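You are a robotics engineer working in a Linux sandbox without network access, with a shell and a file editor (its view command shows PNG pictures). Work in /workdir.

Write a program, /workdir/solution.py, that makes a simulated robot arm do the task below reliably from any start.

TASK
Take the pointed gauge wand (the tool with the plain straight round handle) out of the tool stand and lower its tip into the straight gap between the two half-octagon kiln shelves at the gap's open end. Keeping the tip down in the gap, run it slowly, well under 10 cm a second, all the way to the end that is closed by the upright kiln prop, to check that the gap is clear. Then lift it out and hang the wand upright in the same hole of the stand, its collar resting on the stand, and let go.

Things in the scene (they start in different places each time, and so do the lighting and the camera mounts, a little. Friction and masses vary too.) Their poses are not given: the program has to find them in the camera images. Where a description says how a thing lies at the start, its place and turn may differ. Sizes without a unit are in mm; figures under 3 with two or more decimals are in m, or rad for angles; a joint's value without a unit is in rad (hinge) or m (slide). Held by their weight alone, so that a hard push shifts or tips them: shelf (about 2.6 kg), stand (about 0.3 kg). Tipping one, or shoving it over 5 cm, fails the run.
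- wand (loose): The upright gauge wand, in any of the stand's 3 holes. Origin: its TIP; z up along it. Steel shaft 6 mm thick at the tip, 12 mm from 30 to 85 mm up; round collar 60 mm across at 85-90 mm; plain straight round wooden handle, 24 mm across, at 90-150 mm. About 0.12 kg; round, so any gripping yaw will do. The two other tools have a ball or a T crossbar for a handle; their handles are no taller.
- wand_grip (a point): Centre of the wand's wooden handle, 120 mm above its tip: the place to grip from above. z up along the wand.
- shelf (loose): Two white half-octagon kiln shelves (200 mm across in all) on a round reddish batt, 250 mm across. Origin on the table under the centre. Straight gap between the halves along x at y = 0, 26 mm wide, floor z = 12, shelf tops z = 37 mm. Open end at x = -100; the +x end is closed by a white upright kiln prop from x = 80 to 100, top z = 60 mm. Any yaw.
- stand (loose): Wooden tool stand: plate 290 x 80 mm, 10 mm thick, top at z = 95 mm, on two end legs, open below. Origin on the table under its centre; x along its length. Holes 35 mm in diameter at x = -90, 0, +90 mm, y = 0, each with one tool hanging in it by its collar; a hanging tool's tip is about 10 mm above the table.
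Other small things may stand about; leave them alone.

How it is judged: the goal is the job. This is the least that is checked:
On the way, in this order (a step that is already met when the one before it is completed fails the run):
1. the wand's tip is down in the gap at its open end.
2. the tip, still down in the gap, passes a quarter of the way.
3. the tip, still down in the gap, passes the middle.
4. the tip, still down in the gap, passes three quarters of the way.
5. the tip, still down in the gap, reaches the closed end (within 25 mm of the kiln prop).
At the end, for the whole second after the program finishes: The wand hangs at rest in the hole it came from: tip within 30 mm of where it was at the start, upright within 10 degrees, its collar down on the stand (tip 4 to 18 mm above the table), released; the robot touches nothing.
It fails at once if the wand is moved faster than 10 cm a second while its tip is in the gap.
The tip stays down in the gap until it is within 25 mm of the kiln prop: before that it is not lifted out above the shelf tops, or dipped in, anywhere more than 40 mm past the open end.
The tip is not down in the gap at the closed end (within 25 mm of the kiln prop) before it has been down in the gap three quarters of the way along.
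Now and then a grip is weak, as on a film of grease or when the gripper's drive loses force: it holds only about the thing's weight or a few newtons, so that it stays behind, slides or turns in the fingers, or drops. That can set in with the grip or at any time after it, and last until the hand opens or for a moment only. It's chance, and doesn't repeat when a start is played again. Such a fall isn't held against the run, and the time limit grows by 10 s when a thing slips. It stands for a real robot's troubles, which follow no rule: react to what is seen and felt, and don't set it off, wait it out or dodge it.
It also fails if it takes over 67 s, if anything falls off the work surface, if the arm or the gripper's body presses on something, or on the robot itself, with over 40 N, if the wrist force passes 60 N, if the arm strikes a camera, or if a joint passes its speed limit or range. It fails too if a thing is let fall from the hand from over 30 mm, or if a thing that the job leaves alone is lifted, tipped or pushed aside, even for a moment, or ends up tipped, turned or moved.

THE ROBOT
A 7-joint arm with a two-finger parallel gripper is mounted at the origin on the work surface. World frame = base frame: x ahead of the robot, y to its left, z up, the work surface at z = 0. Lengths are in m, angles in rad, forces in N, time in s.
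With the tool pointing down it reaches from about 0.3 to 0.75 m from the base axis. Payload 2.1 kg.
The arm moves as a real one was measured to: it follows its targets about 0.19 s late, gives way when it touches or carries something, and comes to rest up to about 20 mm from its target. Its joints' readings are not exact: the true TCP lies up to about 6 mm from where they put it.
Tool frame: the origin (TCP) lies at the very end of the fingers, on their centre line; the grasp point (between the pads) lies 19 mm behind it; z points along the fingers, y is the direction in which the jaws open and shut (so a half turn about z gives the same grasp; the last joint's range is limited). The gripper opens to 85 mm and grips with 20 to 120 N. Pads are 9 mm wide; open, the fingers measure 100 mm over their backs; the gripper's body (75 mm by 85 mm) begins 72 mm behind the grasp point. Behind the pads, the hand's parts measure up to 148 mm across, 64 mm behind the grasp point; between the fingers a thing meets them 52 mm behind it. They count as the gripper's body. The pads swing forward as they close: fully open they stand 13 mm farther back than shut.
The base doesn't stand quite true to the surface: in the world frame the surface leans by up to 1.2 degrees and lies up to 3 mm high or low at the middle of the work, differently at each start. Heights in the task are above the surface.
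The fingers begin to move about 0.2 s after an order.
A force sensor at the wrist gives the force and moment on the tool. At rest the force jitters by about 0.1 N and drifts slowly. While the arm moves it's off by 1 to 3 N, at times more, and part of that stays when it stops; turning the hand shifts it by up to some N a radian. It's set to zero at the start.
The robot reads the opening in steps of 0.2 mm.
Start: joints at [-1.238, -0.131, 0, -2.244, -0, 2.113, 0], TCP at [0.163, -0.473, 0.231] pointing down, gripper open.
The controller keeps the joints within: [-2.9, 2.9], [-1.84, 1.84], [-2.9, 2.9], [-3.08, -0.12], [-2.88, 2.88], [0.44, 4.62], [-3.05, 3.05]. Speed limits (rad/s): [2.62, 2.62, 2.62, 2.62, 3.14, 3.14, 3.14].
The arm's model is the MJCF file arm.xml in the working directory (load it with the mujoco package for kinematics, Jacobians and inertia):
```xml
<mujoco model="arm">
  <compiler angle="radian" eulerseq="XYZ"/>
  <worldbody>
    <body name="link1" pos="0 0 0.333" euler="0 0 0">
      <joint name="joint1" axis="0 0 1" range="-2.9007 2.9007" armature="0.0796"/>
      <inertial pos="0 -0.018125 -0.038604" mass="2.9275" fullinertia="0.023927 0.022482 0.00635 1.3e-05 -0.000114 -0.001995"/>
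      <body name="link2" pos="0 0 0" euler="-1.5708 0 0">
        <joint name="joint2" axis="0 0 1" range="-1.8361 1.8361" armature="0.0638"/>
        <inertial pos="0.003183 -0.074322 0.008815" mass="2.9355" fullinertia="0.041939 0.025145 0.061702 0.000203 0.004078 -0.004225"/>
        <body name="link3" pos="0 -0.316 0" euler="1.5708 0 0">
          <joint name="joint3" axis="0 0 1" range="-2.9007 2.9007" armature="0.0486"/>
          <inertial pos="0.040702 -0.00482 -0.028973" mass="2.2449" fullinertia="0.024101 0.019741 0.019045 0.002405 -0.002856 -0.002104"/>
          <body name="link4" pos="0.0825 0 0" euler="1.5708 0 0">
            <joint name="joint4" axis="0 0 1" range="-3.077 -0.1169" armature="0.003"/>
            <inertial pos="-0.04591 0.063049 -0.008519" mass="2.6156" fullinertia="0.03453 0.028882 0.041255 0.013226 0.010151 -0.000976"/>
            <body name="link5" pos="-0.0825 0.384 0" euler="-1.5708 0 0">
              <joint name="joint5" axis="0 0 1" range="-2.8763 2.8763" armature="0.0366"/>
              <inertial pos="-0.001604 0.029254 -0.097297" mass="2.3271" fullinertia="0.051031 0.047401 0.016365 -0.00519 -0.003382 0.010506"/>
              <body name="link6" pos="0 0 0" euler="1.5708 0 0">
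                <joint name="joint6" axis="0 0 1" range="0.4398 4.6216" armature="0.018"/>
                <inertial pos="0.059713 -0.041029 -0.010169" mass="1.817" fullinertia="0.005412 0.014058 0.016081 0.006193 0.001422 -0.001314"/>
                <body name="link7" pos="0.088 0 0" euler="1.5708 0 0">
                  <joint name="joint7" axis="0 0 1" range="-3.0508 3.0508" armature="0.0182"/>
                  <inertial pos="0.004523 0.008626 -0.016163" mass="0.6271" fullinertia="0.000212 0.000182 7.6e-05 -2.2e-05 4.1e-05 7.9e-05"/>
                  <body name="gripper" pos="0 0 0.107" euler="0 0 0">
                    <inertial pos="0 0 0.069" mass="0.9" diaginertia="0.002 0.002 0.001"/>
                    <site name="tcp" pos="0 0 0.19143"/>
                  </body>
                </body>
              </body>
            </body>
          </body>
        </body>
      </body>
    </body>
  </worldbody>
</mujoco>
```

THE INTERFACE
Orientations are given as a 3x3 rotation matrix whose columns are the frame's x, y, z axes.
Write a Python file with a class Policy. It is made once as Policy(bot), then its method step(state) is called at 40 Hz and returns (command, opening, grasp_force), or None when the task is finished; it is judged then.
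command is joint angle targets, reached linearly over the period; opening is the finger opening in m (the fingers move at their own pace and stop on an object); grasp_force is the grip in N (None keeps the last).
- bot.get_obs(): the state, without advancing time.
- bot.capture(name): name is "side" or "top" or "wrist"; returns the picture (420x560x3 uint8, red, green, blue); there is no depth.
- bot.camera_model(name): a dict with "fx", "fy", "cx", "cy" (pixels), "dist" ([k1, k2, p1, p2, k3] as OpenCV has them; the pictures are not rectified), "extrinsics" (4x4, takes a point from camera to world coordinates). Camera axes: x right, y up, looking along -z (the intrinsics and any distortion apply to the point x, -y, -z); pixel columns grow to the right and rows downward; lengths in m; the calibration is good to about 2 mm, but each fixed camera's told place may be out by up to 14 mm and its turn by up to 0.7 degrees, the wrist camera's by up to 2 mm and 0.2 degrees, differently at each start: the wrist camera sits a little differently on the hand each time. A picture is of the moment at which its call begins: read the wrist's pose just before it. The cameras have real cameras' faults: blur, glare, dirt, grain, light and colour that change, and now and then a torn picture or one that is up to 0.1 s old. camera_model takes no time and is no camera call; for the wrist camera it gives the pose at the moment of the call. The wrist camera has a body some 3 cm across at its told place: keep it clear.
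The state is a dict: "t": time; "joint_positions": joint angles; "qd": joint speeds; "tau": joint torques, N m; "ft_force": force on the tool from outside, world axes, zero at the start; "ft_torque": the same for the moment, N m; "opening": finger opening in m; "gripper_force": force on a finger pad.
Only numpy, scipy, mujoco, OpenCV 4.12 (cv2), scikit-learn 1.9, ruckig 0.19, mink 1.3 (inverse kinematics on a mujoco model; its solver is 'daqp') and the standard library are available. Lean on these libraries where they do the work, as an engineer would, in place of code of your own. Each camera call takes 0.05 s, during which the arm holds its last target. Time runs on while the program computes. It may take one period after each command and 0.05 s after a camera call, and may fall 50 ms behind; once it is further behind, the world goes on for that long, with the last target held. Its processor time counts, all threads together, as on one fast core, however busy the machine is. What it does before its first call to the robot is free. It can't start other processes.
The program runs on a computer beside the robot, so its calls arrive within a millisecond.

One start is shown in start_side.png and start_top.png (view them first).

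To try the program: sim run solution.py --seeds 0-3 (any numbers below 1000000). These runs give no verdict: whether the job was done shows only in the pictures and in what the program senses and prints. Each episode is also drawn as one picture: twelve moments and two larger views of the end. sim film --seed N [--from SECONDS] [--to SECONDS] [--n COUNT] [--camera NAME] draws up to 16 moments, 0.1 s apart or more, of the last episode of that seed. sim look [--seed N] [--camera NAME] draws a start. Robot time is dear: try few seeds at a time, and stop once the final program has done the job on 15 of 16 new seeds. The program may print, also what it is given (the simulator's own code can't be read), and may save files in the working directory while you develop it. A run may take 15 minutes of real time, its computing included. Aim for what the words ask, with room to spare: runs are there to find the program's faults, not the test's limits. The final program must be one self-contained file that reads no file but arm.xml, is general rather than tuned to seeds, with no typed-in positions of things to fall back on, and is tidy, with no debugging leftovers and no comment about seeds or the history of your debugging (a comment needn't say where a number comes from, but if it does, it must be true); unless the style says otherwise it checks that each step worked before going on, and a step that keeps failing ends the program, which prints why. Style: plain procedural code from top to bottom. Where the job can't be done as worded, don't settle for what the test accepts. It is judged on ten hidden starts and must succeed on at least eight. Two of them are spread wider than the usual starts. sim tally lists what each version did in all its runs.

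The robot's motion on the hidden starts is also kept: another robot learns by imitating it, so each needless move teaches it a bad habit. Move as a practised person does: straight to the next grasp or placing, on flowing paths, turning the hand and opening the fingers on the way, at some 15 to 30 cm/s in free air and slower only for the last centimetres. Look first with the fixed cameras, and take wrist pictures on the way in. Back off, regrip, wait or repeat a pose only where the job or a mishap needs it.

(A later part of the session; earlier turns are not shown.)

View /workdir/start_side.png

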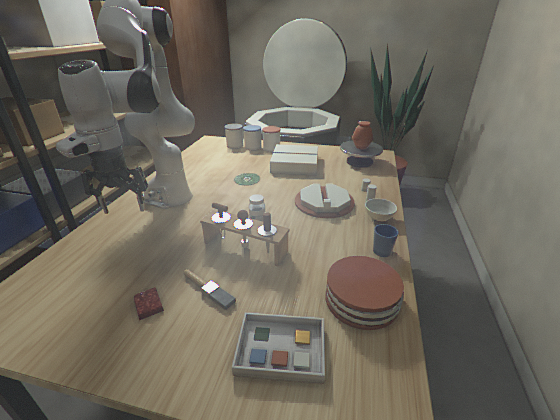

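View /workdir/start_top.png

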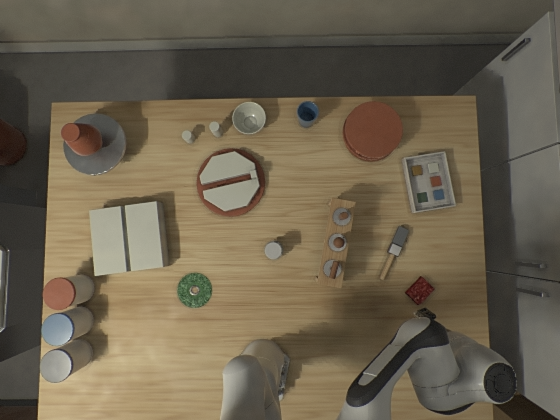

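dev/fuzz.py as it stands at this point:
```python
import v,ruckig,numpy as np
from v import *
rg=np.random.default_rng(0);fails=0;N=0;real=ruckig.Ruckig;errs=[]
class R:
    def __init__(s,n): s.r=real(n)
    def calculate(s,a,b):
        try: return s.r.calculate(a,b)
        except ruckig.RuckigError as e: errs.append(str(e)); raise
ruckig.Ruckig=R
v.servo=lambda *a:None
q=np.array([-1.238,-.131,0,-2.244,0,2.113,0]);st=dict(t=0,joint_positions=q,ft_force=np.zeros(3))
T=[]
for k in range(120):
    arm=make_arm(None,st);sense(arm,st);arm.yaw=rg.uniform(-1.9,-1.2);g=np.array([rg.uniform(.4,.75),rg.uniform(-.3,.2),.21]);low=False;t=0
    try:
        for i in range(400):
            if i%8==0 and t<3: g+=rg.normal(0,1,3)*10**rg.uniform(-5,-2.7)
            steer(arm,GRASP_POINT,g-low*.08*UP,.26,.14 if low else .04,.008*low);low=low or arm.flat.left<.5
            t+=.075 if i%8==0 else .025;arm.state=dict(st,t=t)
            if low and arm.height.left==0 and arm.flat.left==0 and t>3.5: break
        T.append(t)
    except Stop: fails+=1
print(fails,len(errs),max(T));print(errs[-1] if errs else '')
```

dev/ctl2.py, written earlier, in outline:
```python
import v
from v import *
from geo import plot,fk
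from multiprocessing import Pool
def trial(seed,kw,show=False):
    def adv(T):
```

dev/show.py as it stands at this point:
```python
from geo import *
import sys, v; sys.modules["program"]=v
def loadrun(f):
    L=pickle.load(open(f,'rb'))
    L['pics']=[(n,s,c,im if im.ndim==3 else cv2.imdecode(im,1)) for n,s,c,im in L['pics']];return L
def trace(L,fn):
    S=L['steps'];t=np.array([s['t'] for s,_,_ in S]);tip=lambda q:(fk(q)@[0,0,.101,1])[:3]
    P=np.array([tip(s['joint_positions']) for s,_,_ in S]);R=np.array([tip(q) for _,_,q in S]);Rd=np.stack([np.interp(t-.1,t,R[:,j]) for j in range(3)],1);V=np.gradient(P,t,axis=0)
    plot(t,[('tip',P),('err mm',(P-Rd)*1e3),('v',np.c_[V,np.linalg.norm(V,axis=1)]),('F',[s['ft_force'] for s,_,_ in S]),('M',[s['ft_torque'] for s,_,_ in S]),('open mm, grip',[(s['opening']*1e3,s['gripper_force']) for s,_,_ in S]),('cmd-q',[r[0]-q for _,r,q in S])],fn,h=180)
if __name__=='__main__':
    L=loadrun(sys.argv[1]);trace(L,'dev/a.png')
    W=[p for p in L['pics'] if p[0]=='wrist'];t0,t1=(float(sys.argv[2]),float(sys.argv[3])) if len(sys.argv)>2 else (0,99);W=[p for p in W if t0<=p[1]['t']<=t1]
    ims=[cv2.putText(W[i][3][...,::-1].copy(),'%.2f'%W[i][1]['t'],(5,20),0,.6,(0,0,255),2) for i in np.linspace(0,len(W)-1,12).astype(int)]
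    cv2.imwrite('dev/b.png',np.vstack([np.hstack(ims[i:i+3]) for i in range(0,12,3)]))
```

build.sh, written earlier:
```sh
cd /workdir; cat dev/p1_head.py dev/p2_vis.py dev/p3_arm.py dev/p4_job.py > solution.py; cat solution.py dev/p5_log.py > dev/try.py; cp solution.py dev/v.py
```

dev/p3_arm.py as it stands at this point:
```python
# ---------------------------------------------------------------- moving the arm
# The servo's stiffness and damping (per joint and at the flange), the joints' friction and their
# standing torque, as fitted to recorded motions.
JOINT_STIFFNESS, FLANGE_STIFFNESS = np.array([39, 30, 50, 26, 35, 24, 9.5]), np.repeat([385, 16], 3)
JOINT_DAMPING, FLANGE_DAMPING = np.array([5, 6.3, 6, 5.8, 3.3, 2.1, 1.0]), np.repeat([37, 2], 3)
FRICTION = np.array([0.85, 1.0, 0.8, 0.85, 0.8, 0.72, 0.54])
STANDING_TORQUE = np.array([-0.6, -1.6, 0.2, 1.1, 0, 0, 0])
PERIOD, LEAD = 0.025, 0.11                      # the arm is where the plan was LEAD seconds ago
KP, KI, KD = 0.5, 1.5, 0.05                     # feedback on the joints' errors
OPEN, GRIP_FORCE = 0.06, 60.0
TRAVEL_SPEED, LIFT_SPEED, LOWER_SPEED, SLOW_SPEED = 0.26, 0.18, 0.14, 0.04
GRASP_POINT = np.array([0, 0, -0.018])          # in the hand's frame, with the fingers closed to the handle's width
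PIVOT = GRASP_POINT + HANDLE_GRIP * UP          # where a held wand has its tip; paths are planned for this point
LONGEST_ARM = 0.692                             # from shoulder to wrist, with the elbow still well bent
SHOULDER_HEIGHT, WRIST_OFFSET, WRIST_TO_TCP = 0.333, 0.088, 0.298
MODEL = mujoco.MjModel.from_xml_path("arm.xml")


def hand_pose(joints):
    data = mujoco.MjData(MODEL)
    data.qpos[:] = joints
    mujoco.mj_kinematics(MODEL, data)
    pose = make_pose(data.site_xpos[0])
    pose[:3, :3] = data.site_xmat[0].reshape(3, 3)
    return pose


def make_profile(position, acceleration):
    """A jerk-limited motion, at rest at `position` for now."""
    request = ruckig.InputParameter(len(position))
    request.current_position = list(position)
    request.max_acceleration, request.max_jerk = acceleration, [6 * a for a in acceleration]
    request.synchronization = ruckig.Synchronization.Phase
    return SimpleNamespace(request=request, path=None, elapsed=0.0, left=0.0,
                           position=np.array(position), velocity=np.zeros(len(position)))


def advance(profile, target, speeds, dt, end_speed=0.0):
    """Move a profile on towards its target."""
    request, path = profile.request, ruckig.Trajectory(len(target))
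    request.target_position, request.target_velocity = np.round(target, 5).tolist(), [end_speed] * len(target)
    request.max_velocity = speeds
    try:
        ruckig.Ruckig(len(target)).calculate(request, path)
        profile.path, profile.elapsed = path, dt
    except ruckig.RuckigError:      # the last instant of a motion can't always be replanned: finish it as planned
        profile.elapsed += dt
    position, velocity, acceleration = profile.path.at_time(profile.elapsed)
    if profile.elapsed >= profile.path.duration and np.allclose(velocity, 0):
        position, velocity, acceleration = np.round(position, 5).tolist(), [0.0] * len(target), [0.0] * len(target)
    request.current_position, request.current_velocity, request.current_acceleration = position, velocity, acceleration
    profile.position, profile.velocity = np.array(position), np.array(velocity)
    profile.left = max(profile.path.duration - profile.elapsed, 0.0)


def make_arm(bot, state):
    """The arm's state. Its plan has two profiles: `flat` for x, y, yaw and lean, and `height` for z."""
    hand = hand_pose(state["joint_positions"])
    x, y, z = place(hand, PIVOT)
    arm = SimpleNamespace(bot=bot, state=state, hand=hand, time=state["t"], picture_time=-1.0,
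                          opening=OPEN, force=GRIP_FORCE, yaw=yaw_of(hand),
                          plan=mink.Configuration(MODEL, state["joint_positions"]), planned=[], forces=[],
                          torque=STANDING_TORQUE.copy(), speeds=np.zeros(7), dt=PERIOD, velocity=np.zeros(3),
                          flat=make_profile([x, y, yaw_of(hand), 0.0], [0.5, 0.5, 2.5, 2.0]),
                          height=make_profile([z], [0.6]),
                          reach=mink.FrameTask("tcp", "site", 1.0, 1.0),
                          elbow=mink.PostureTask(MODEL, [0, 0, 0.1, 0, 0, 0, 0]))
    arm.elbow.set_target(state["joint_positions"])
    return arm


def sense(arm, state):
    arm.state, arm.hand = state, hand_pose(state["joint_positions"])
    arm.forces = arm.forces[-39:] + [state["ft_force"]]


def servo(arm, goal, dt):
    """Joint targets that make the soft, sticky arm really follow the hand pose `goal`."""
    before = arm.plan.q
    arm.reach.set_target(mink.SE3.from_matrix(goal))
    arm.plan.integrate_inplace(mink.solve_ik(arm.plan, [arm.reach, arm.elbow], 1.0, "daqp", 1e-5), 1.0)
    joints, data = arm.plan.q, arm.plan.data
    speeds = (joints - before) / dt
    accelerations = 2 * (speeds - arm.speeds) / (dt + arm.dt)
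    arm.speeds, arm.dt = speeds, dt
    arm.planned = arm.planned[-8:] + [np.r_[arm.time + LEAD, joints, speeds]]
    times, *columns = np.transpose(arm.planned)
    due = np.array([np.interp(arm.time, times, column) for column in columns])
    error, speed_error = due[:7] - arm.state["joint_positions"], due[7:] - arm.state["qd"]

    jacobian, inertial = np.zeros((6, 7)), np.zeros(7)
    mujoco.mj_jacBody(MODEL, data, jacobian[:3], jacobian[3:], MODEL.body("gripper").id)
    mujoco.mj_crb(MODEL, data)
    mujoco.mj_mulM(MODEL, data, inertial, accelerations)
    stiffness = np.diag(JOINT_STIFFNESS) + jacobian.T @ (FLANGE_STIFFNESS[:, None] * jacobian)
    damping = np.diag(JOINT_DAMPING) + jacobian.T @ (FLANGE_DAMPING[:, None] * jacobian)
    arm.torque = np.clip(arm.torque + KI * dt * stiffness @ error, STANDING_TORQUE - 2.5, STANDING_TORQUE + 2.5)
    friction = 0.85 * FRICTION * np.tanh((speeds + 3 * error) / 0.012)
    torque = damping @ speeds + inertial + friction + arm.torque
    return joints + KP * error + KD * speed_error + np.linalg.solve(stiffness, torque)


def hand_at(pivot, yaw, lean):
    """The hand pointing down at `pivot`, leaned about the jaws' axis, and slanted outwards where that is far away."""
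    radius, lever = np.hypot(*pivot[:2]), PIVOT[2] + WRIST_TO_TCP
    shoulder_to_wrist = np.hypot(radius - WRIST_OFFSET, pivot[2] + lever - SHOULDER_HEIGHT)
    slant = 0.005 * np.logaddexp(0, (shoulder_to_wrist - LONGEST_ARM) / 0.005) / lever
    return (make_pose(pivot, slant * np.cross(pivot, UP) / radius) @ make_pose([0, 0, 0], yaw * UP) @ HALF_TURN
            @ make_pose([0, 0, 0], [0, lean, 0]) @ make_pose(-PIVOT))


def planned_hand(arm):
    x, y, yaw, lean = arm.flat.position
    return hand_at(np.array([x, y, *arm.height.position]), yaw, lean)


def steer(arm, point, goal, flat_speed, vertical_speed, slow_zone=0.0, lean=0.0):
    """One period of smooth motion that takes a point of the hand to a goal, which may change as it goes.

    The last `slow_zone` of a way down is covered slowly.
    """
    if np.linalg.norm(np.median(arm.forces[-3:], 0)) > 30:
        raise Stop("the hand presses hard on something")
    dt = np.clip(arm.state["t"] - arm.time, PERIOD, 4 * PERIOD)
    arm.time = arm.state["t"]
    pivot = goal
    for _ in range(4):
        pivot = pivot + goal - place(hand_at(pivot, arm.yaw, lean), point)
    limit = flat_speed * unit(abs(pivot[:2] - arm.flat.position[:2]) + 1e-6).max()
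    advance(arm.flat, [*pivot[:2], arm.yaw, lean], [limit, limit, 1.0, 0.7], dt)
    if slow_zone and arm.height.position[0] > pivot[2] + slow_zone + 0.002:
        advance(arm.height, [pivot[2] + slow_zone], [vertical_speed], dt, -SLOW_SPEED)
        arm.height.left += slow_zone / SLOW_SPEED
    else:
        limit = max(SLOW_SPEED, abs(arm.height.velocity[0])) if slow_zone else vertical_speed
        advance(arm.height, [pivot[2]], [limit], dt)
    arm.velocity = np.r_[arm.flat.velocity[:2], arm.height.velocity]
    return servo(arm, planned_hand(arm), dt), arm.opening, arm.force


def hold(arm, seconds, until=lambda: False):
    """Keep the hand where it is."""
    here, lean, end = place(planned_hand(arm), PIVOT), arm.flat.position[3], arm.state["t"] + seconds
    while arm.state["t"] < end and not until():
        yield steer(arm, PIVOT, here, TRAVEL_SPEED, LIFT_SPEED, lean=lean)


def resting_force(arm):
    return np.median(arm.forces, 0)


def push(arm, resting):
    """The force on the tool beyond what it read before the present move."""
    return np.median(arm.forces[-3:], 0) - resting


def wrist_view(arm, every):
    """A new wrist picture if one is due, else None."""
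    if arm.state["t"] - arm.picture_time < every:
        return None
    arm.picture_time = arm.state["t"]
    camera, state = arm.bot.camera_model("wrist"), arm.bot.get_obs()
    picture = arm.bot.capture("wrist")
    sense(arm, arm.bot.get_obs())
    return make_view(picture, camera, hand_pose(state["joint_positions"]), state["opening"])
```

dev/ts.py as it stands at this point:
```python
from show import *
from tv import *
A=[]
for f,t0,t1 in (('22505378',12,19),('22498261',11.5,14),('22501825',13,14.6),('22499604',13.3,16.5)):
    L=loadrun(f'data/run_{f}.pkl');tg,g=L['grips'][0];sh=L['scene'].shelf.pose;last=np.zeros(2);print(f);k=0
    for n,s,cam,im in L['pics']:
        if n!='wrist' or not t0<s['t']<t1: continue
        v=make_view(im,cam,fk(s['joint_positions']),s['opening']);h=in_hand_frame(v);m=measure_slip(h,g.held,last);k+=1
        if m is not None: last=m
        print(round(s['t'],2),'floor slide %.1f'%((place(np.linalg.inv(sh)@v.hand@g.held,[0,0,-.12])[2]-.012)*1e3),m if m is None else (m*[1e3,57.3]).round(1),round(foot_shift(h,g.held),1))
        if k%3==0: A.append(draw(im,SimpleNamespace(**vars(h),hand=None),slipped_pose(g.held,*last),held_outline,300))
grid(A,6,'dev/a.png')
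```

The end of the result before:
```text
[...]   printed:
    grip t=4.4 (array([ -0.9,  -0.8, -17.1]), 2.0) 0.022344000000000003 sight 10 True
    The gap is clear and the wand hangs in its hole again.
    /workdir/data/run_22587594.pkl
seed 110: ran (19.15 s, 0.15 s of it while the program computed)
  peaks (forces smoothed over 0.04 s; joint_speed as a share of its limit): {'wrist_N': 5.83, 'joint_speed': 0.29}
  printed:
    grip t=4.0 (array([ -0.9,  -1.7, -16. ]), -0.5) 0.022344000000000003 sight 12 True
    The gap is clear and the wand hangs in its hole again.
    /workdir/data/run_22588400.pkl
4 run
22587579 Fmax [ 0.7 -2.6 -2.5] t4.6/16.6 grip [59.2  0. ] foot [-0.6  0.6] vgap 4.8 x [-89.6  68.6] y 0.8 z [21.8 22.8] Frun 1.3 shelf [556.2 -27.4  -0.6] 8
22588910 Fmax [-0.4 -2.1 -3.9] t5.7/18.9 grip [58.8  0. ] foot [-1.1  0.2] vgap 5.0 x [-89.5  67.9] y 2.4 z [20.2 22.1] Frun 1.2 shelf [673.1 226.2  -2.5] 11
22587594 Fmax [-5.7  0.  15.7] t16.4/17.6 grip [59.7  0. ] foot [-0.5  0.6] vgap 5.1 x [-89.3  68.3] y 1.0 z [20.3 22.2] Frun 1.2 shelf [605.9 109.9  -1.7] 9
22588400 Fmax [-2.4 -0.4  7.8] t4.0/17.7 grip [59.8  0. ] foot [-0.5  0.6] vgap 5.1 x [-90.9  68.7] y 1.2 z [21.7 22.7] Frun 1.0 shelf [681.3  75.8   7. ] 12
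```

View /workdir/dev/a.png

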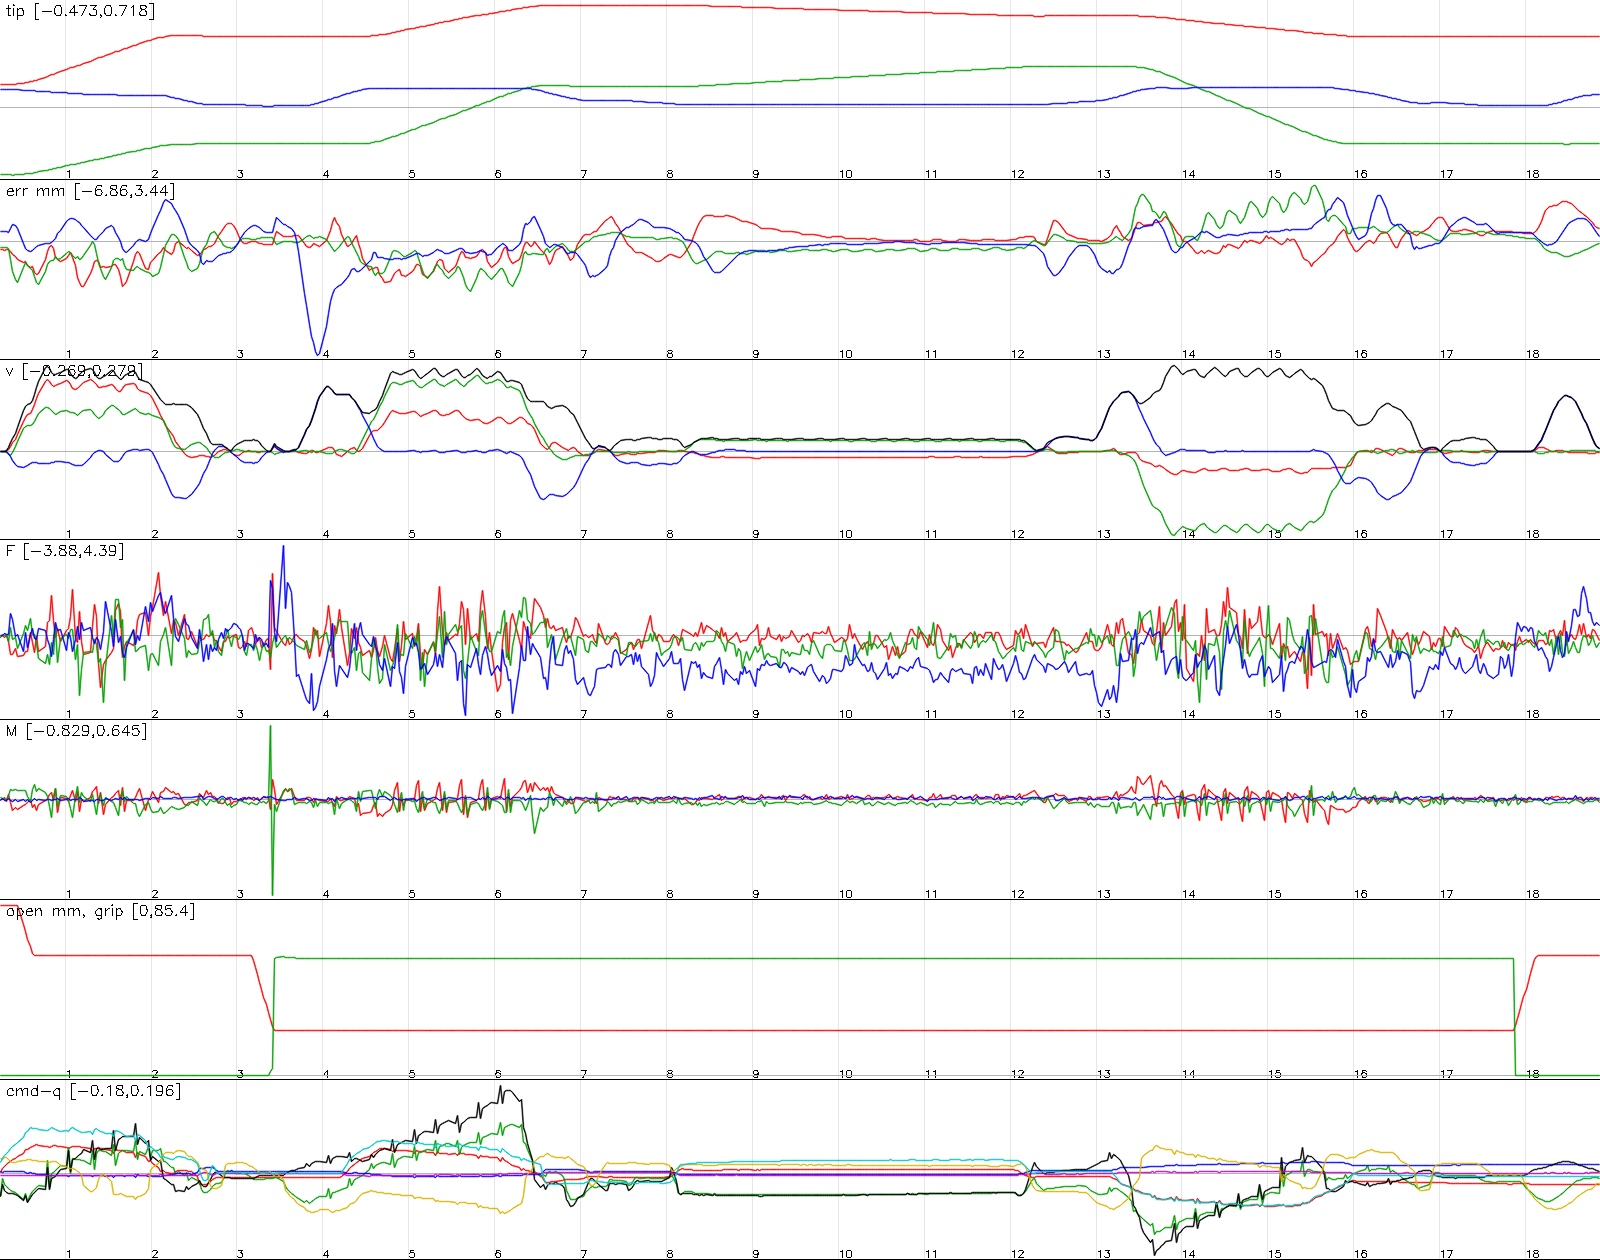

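```bash
cd /workdir; python - <<'E'
s=open('dev/p3_arm.py').read()
s=s.replace('''def advance(profile, target, speeds, dt, end_speed=0.0):
    """Move a profile on towards its target."""
    request, path = profile.request, ruckig.Trajectory(len(target))
    request.target_position, request.target_velocity = np.round(target, 5).tolist(), [end_speed] * len(target)
    request.max_velocity = speeds
''','''def advance(profile, target, speeds, dt, brake_to=0.0):
    """Move a profile on towards its target or, if `brake_to` is given, towards that steady velocity."""
    request, path = profile.request, ruckig.Trajectory(len(target))
    request.control_interface = ruckig.ControlInterface.Velocity if brake_to else ruckig.ControlInterface.Position
    request.target_position, request.target_velocity = np.round(target, 5).tolist(), [brake_to] * len(target)
    request.max_velocity = speeds
''')
a=s.index("    if slow_zone and arm.height.position");b=s.index("    arm.velocity = np.r_")
s=s[:a]+'''    above, speed = arm.height.position[0] - pivot[2], arm.height.velocity[0]
    if not slow_zone or above > slow_zone + BRAKING_WAY:
        advance(arm.height, [pivot[2]], [vertical_speed], dt)
    elif speed < -1.02 * SLOW_SPEED and above > 0.005:
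        advance(arm.height, [pivot[2]], [vertical_speed], dt, brake_to=-SLOW_SPEED)
        arm.height.left += above / vertical_speed + slow_zone / SLOW_SPEED
    else:
        advance(arm.height, [pivot[2]], [max(SLOW_SPEED, abs(speed))], dt)
'''+s[b:]
s=s.replace("GRASP_POINT = ","BRAKING_WAY = 0.033                             # to slow down from LOWER_SPEED to SLOW_SPEED\nGRASP_POINT = ",1)
open('dev/p3_arm.py','w').write(s)
E
sh dev/build.sh; python dev/fuzz.py | head -1; cd dev; cd ..; python -c "
import sys;sys.path.insert(0,'dev')
from ctl2 import *
print(trial(1,{},True))"
```

View /workdir/dev/a.png

```text
0 0 4.499999999999999
[np.float64(3.910149243542868), np.float64(0.7145726917376198), np.float64(0.8015439091150212), np.float64(1.5716575344619788), np.float64(5.76414115950052), np.float64(5.378271122296719)]
```

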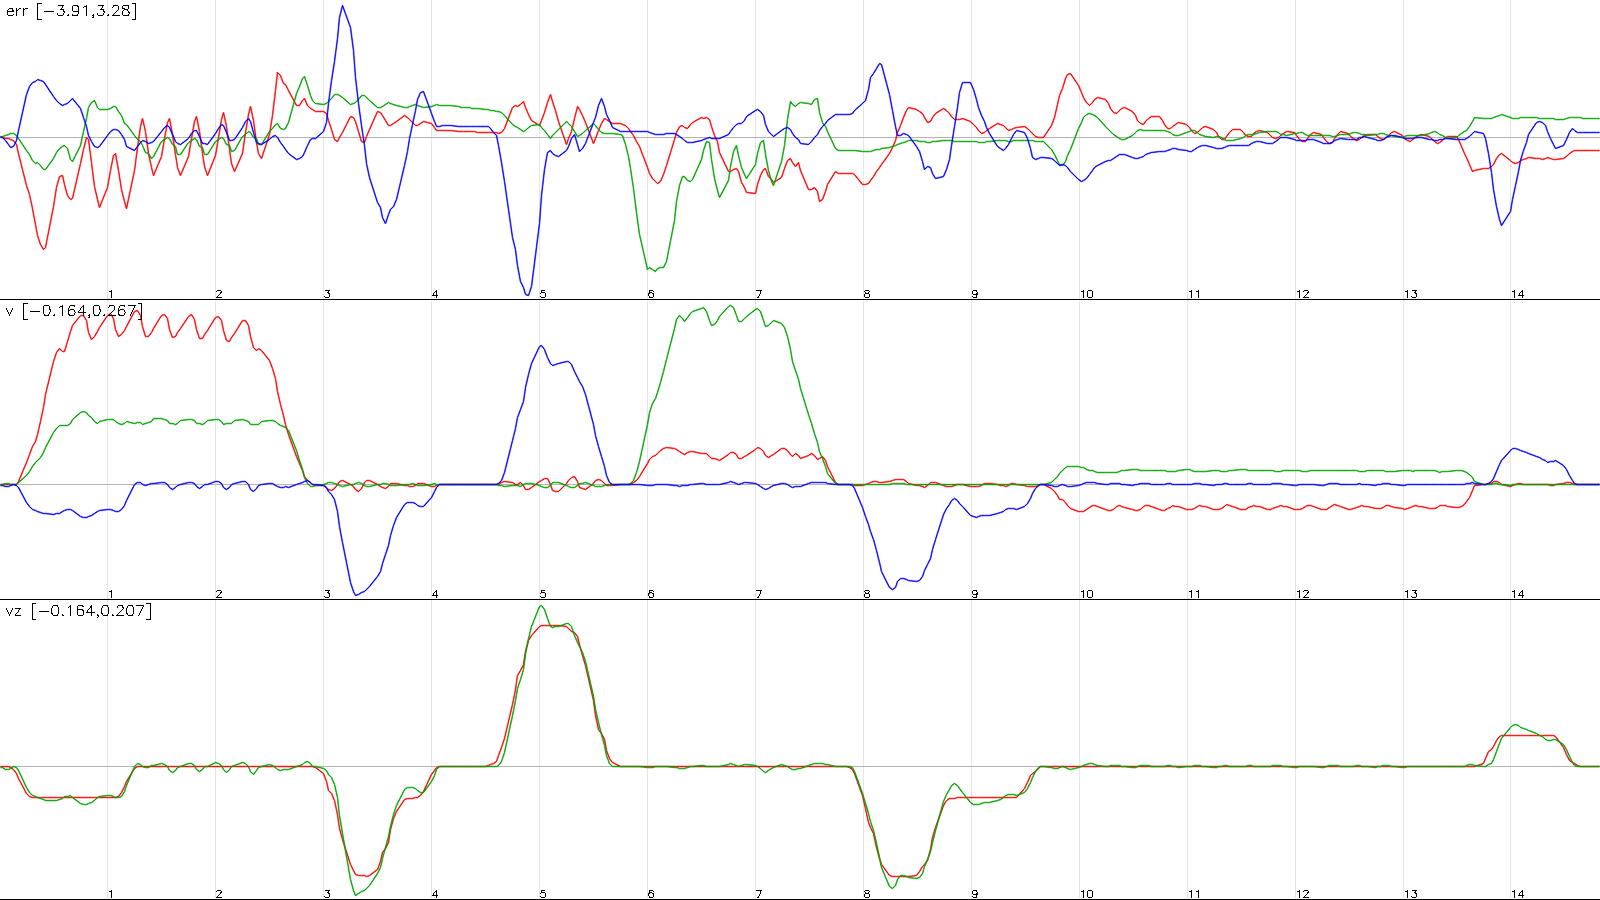

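```bash
cd /workdir; mk(){ (cat dev/try.py; python -c "print(open('dev/p6_fault.py').read()%'''$2''')") > dev/$1.py; }
mk fa "[('carry_to_gap',0,60,.026),('run_along_gap',1.5,3,.025),('hang_up',1.5,2,.0245)]"; sim run dev/fa.py --seeds 50,51 | grep -v drawn | tee dev/out.txt; python dev/show.py $(grep -o 'data/run.*' dev/out.txt | head -1)
```

View /workdir/dev/a.png

```text
seed 50: ran (25.07 s, 0.19 s of it while the program computed)
  peaks (forces smoothed over 0.04 s; joint_speed as a share of its limit): {'wrist_N': 7.97, 'joint_speed': 0.28}
  printed:
      [0.0 take_wand]
    grip t=2.6 (array([ -1.4,  -1.8, -16.4]), 0.3) 0.022344000000000003 sight 9 True
      [2.6 carry_to_gap]
      fault at 2.58
    2.9 s: the grip has lost its force
      [2.9 hang_up]
    3.5 s: the wand has slid 43 mm and turned -6 degrees in the fingers
      [4.2 let_go]
      [5.2 take_wand]
    grip t=7.3 (array([ -0.9,  -1.4, -17.1]), 0.2) 0.022344000000000003 sight 9 True
      [7.2 carry_to_gap]
      [11.7 run_along_gap]
      fault at 13.18
    13.4 s: the grip has lost its force
      [13.4 renew_grip_in_gap]
    13.6 s: the wand has slid 13 mm and turned -1 degrees in the fingers
      [15.2 run_along_gap]
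      [18.4 hang_up]
      fault at 19.95
    20.2 s: the grip has lost its force
      [22.4 let_go]
    The gap is clear and the wand hangs in its hole again.
    /workdir/data/run_22635590.pkl
seed 51: ran (26.62 s, 0.2 s of it while the program computed)
  peaks (forces smoothed over 0.04 s; joint_speed as a share of its limit): {'wrist_N': 6.86, 'joint_speed': 0.22}
  printed:
      [0.0 take_wand]
    grip t=3.3 (array([ -1.1,   0.1, -16.8]), 0.3) 0.022192 sight 12 True
      [3.3 carry_to_gap]
      fault at 3.28
    3.6 s: the grip has lost its force
      [3.6 hang_up]
    3.9 s: the wand has slid 39 mm and turned -2 degrees in the fingers
    5.2 s: the wand has slid 41 mm and turned -4 degrees in the fingers
      [5.4 let_go]
      [6.4 take_wand]
    grip t=8.6 (array([ -0.7,  -0.2, -17.2]), -1.3) 0.022344000000000003 sight 12 True
      [8.5 carry_to_gap]
      [13.1 run_along_gap]
      fault at 14.63
    14.9 s: the grip has lost its force
      [14.9 renew_grip_in_gap]
    15.1 s: the wand has slid 9 mm and turned 2 degrees in the fingers
      [16.8 run_along_gap]
      [20.1 hang_up]
      fault at 21.58
    21.8 s: the grip has lost its force
      [24.0 let_go]
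    The gap is clear and the wand hangs in its hole again.
    /workdir/data/run_22636686.pkl
2 run
```

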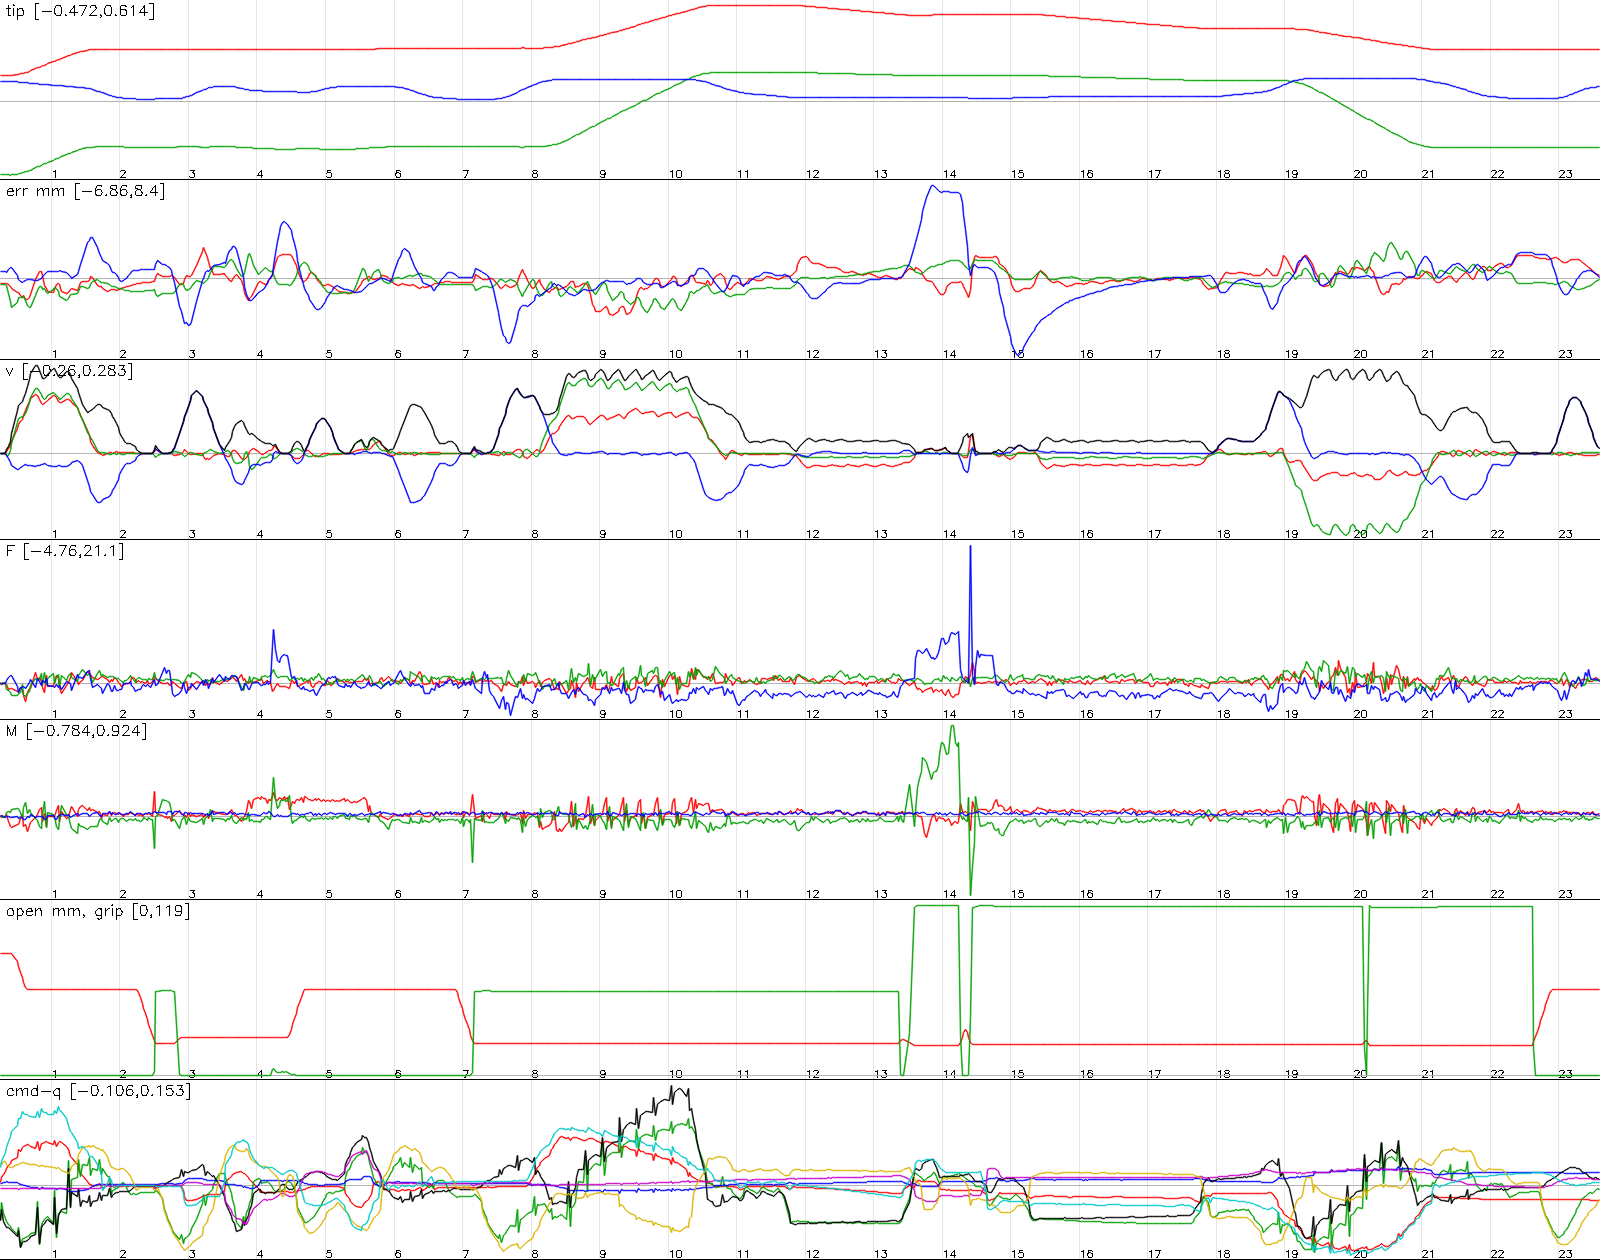

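```bash
cd /workdir; md5sum solution.py; sim run solution.py --seeds 1000-1015 > dev/final.txt; grep -v drawn dev/final.txt; sim tally | tail -3
```

```text
de2394d36eb953172ffaf7193e6bc130  solution.py
seed 1000: ran (18.63 s, 0.11 s of it while the program computed)
  peaks (forces smoothed over 0.04 s; joint_speed as a share of its limit): {'wrist_N': 5.07, 'joint_speed': 0.22}
  printed:
    The gap is clear and the wand hangs in its hole again.
seed 1001: ran (18.11 s, 0.11 s of it while the program computed)
  peaks (forces smoothed over 0.04 s; joint_speed as a share of its limit): {'wrist_N': 4.34, 'joint_speed': 0.28}
  printed:
    The gap is clear and the wand hangs in its hole again.
seed 1002: ran (18.28 s, 0.11 s of it while the program computed)
  peaks (forces smoothed over 0.04 s; joint_speed as a share of its limit): {'wrist_N': 4.1, 'joint_speed': 0.27}
  printed:
    The gap is clear and the wand hangs in its hole again.
seed 1003: ran (18.0 s, 0.1 s of it while the program computed)
  peaks (forces smoothed over 0.04 s; joint_speed as a share of its limit): {'wrist_N': 3.49, 'joint_speed': 0.24}
  printed:
    The gap is clear and the wand hangs in its hole again.
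seed 1004: ran (17.4 s, 0.07 s of it while the program computed)
  peaks (forces smoothed over 0.04 s; joint_speed as a share of its limit): {'wrist_N': 4.5, 'joint_speed': 0.36}
  printed:
    The gap is clear and the wand hangs in its hole again.
seed 1005: ran (17.66 s, 0.11 s of it while the program computed)
  peaks (forces smoothed over 0.04 s; joint_speed as a share of its limit): {'wrist_N': 3.62, 'joint_speed': 0.24}
  printed:
    The gap is clear and the wand hangs in its hole again.
seed 1006: ran (18.25 s, 0.1 s of it while the program computed)
  peaks (forces smoothed over 0.04 s; joint_speed as a share of its limit): {'wrist_N': 4.92, 'joint_speed': 0.25}
  printed:
    The gap is clear and the wand hangs in its hole again.
seed 1007: ran (17.77 s, 0.09 s of it while the program computed)
  peaks (forces smoothed over 0.04 s; joint_speed as a share of its limit): {'wrist_N': 6.0, 'joint_speed': 0.29}
  printed:
    The gap is clear and the wand hangs in its hole again.
seed 1008: ran (18.2 s, 0.1 s of it while the program computed)
  peaks (forces smoothed over 0.04 s; joint_speed as a share of its limit): {'wrist_N': 5.88, 'joint_speed': 0.36}
  printed:
    The gap is clear and the wand hangs in its hole again.
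seed 1009: ran (18.37 s, 0.1 s of it while the program computed)
  peaks (forces smoothed over 0.04 s; joint_speed as a share of its limit): {'wrist_N': 4.37, 'joint_speed': 0.23}
  printed:
    The gap is clear and the wand hangs in its hole again.
seed 1010: ran (18.92 s, 0.09 s of it while the program computed)
  peaks (forces smoothed over 0.04 s; joint_speed as a share of its limit): {'wrist_N': 5.19, 'joint_speed': 0.37}
  printed:
    The gap is clear and the wand hangs in its hole again.
seed 1011: ran (18.44 s, 0.09 s of it while the program computed)
  peaks (forces smoothed over 0.04 s; joint_speed as a share of its limit): {'wrist_N': 4.25, 'joint_speed': 0.38}
  printed:
    The gap is clear and the wand hangs in its hole again.
seed 1012: ran (17.72 s, 0.12 s of it while the program computed)
  peaks (forces smoothed over 0.04 s; joint_speed as a share of its limit): {'wrist_N': 4.93, 'joint_speed': 0.45}
  printed:
    The gap is clear and the wand hangs in its hole again.
seed 1013: ran (19.07 s, 0.12 s of it while the program computed)
  peaks (forces smoothed over 0.04 s; joint_speed as a share of its limit): {'wrist_N': 3.91, 'joint_speed': 0.26}
  printed:
    The gap is clear and the wand hangs in its hole again.
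seed 1014: ran (19.32 s, 0.09 s of it while the program computed)
  peaks (forces smoothed over 0.04 s; joint_speed as a share of its limit): {'wrist_N': 4.61, 'joint_speed': 0.34}
  printed:
    The gap is clear and the wand hangs in its hole again.
seed 1015: ran (19.9 s, 0.12 s of it while the program computed)
  peaks (forces smoothed over 0.04 s; joint_speed as a share of its limit): {'wrist_N': 4.44, 'joint_speed': 0.29}
  printed:
    The gap is clear and the wand hangs in its hole again.
16 run
version 13, dev/try.py: 4 runs, on seeds 110,122,124,131; peak wrist force 6 N, highest fall 0 mm, largest shift of a thing to be left alone 3 mm
version 14, dev/fa.py: 2 runs, on seeds 50-51; peak wrist force 8 N, highest fall 6 mm, largest shift of a thing to be left alone 5 mm
version 15, solution.py as it stands: 16 runs, on seeds 1000-1015; peak wrist force 6 N, highest fall 0 mm, largest shift of a thing to be left alone 4 mm
```

```bash
cd /workdir; sim tally | cut -c1-170 | sed -n 3,15p; cat > dev/shift.py <<'E'
from show import *
from v import *
np.set_printoptions(precision=1,suppress=True)
for f in ['22587579','22588910','22587594','22588400']:
    L=loadrun(f'data/run_{f}.pkl');sc=L['scene'];tg=L['grips'][0][0];W=[p for p in L['pics'] if p[0]=='wrist']
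    def collars(p):
        v=make_view(p[3],p[2],fk(p[1]['joint_positions']),p[1]['opening']);out=[]
        for x in HOLES:
            tr=make_track(sc.stand.pose@make_pose([x,0,0]),collar_outline,'warmth',variances(.005,.005,1e-4,1e-4,1e-4,1e-4));c,_,q=fit_track(v,tr,tr.doubt,10);out.append(c[:2]*1e3)
        return np.array(out)
    a=np.median([collars(p) for p in W if p[1]['t']<tg and np.linalg.norm(fk(p[1]['joint_positions'])[:2,3]-fk(W[-1][1]['joint_positions'])[:2,3])<.1 and fk(p[1]['joint_positions'])[2,3]>.155],0)
    d=collars(W[-1])-a;k=HOLES.index(sc.hole);o=[i for i in range(3) if i!=k]
    print(f,'wand',d[k],'others',d[o[0]],d[o[1]])
ims=[]
for s in range(1000,1016):
    im=cv2.imread(glob.glob(f'pics/film_*_{s}.png')[0]);ims.append(im[790:1010,70:520])
cv2.imwrite('dev/a.png',np.vstack([np.hstack(ims[i:i+4]) for i in range(0,16,4)]))
E
python dev/shift.py; sim film --seed 1012 --from 6 --to 13.5 --n 12 --camera wrist
```

View /workdir/dev/a.png

View /workdir/pics/part_2_1012.png

```text
version 5, dev/try.py: 4 runs, on seeds 12,16,22,28; peak wrist force 5 N, highest fall 0 mm, largest shift of a thing to be left alone 2 mm
version 6, dev/fa.py: 1 runs, on seeds 28; peak wrist force 7 N, highest fall 1 mm, largest shift of a thing to be left alone 3 mm
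version 7, dev/fb.py: 2 runs, on seeds 40-41; peak wrist force 7 N, highest fall 4 mm, largest shift of a thing to be left alone 2 mm
version 8, dev/fc.py: 2 runs, on seeds 42-43; peak wrist force 9 N, highest fall 5 mm, largest shift of a thing to be left alone 4 mm
version 9, dev/fd.py: 1 runs, on seeds 44; peak wrist force 5 N, highest fall 0 mm, largest shift of a thing to be left alone 0 mm
version 10, dev/fd.py: 4 runs, on seeds 44-47; peak wrist force 13 N, highest fall 65 mm, largest shift of a thing to be left alone 600 mm
version 11, dev/cap2.py: 36 runs, on seeds 100-135; peak wrist force 0 N, highest fall 0 mm, largest shift of a thing to be left alone 0 mm
version 12, dev/fd.py: 4 runs, on seeds 44-47; peak wrist force 9 N, highest fall 47 mm, largest shift of a thing to be left alone 351 mm
version 13, dev/try.py: 4 runs, on seeds 110,122,124,131; peak wrist force 6 N, highest fall 0 mm, largest shift of a thing to be left alone 3 mm
version 14, dev/fa.py: 2 runs, on seeds 50-51; peak wrist force 8 N, highest fall 6 mm, largest shift of a thing to be left alone 5 mm
version 15, solution.py as it stands: 16 runs, on seeds 1000-1015; peak wrist force 6 N, highest fall 0 mm, largest shift of a thing to be left alone 4 mm
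22587579 wand [-0.9 -0.9] others [-0.2 -0.5] [-0.1 -0.8]
22588910 wand [ 2.3 -0.5] others [-0.5 -0.8] [-0.2 -0.6]
22587594 wand [-1.7 -0.4] others [-0.6 -0.3] [-0.2 -0.4]
22588400 wand [-1.2 -0.7] others [-0.7 -0.5] [-0.5 -0.4]
picture: /workdir/pics/part_2_1012.png
```

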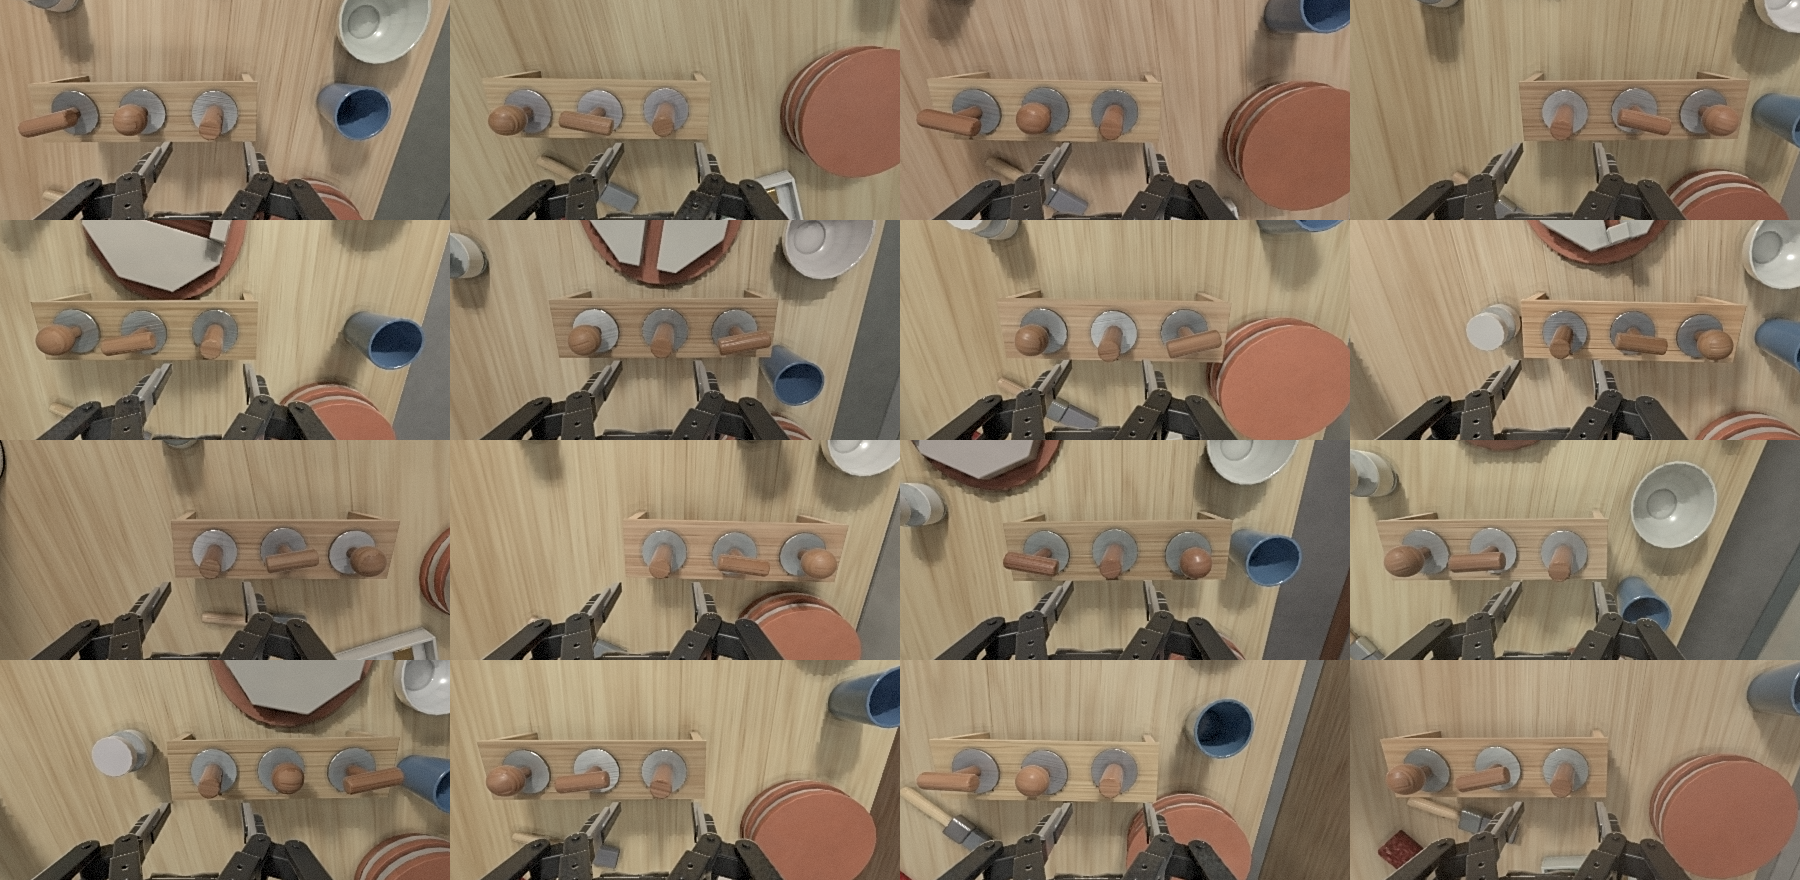

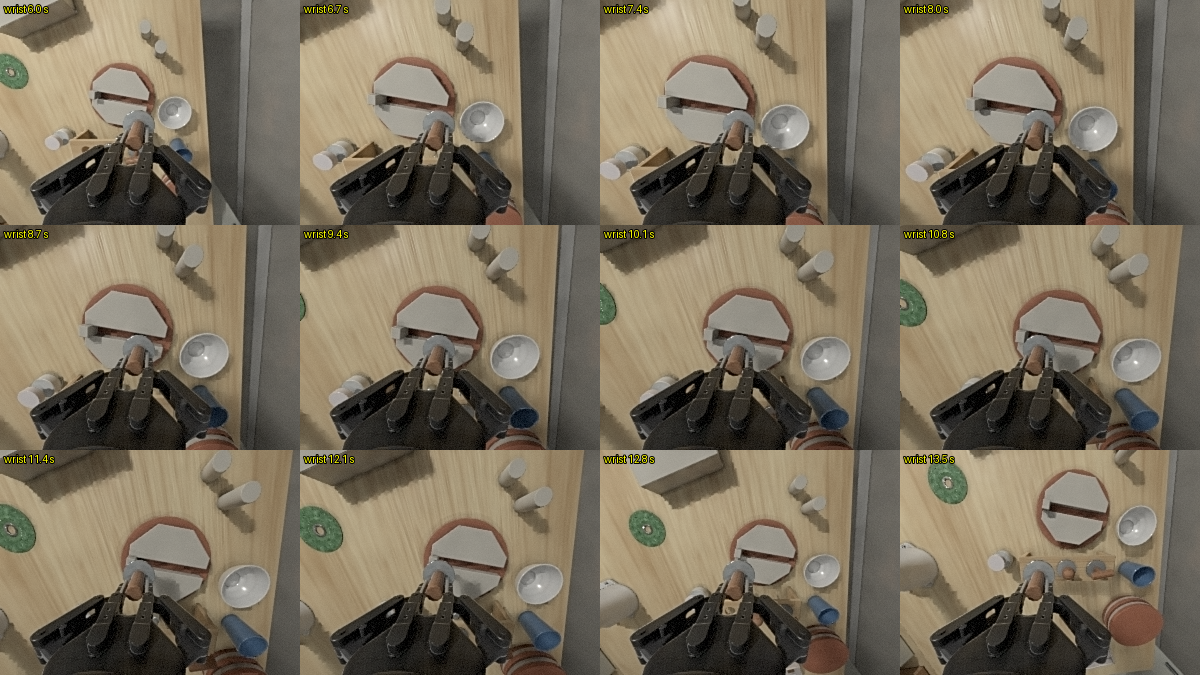

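```bash
cd /workdir; python - <<'E'
import ast,re
s=open('solution.py').read();t=ast.parse(s)
names=[n.name for n in t.body if isinstance(n,(ast.FunctionDef,ast.ClassDef))]+[x.id for n in t.body if isinstance(n,ast.Assign) for g in n.targets for x in ast.walk(g) if isinstance(x,ast.Name)]
print('unused:',[n for n in names if len(re.findall(r'\b'+n+r'\b',s))<2], re.findall(r'seed|debug|pickle|open\(',s))
E
md5sum solution.py; rm -rf data __pycache__
```

```text
unused: ['Policy'] []
de2394d36eb953172ffaf7193e6bc130  solution.py
```

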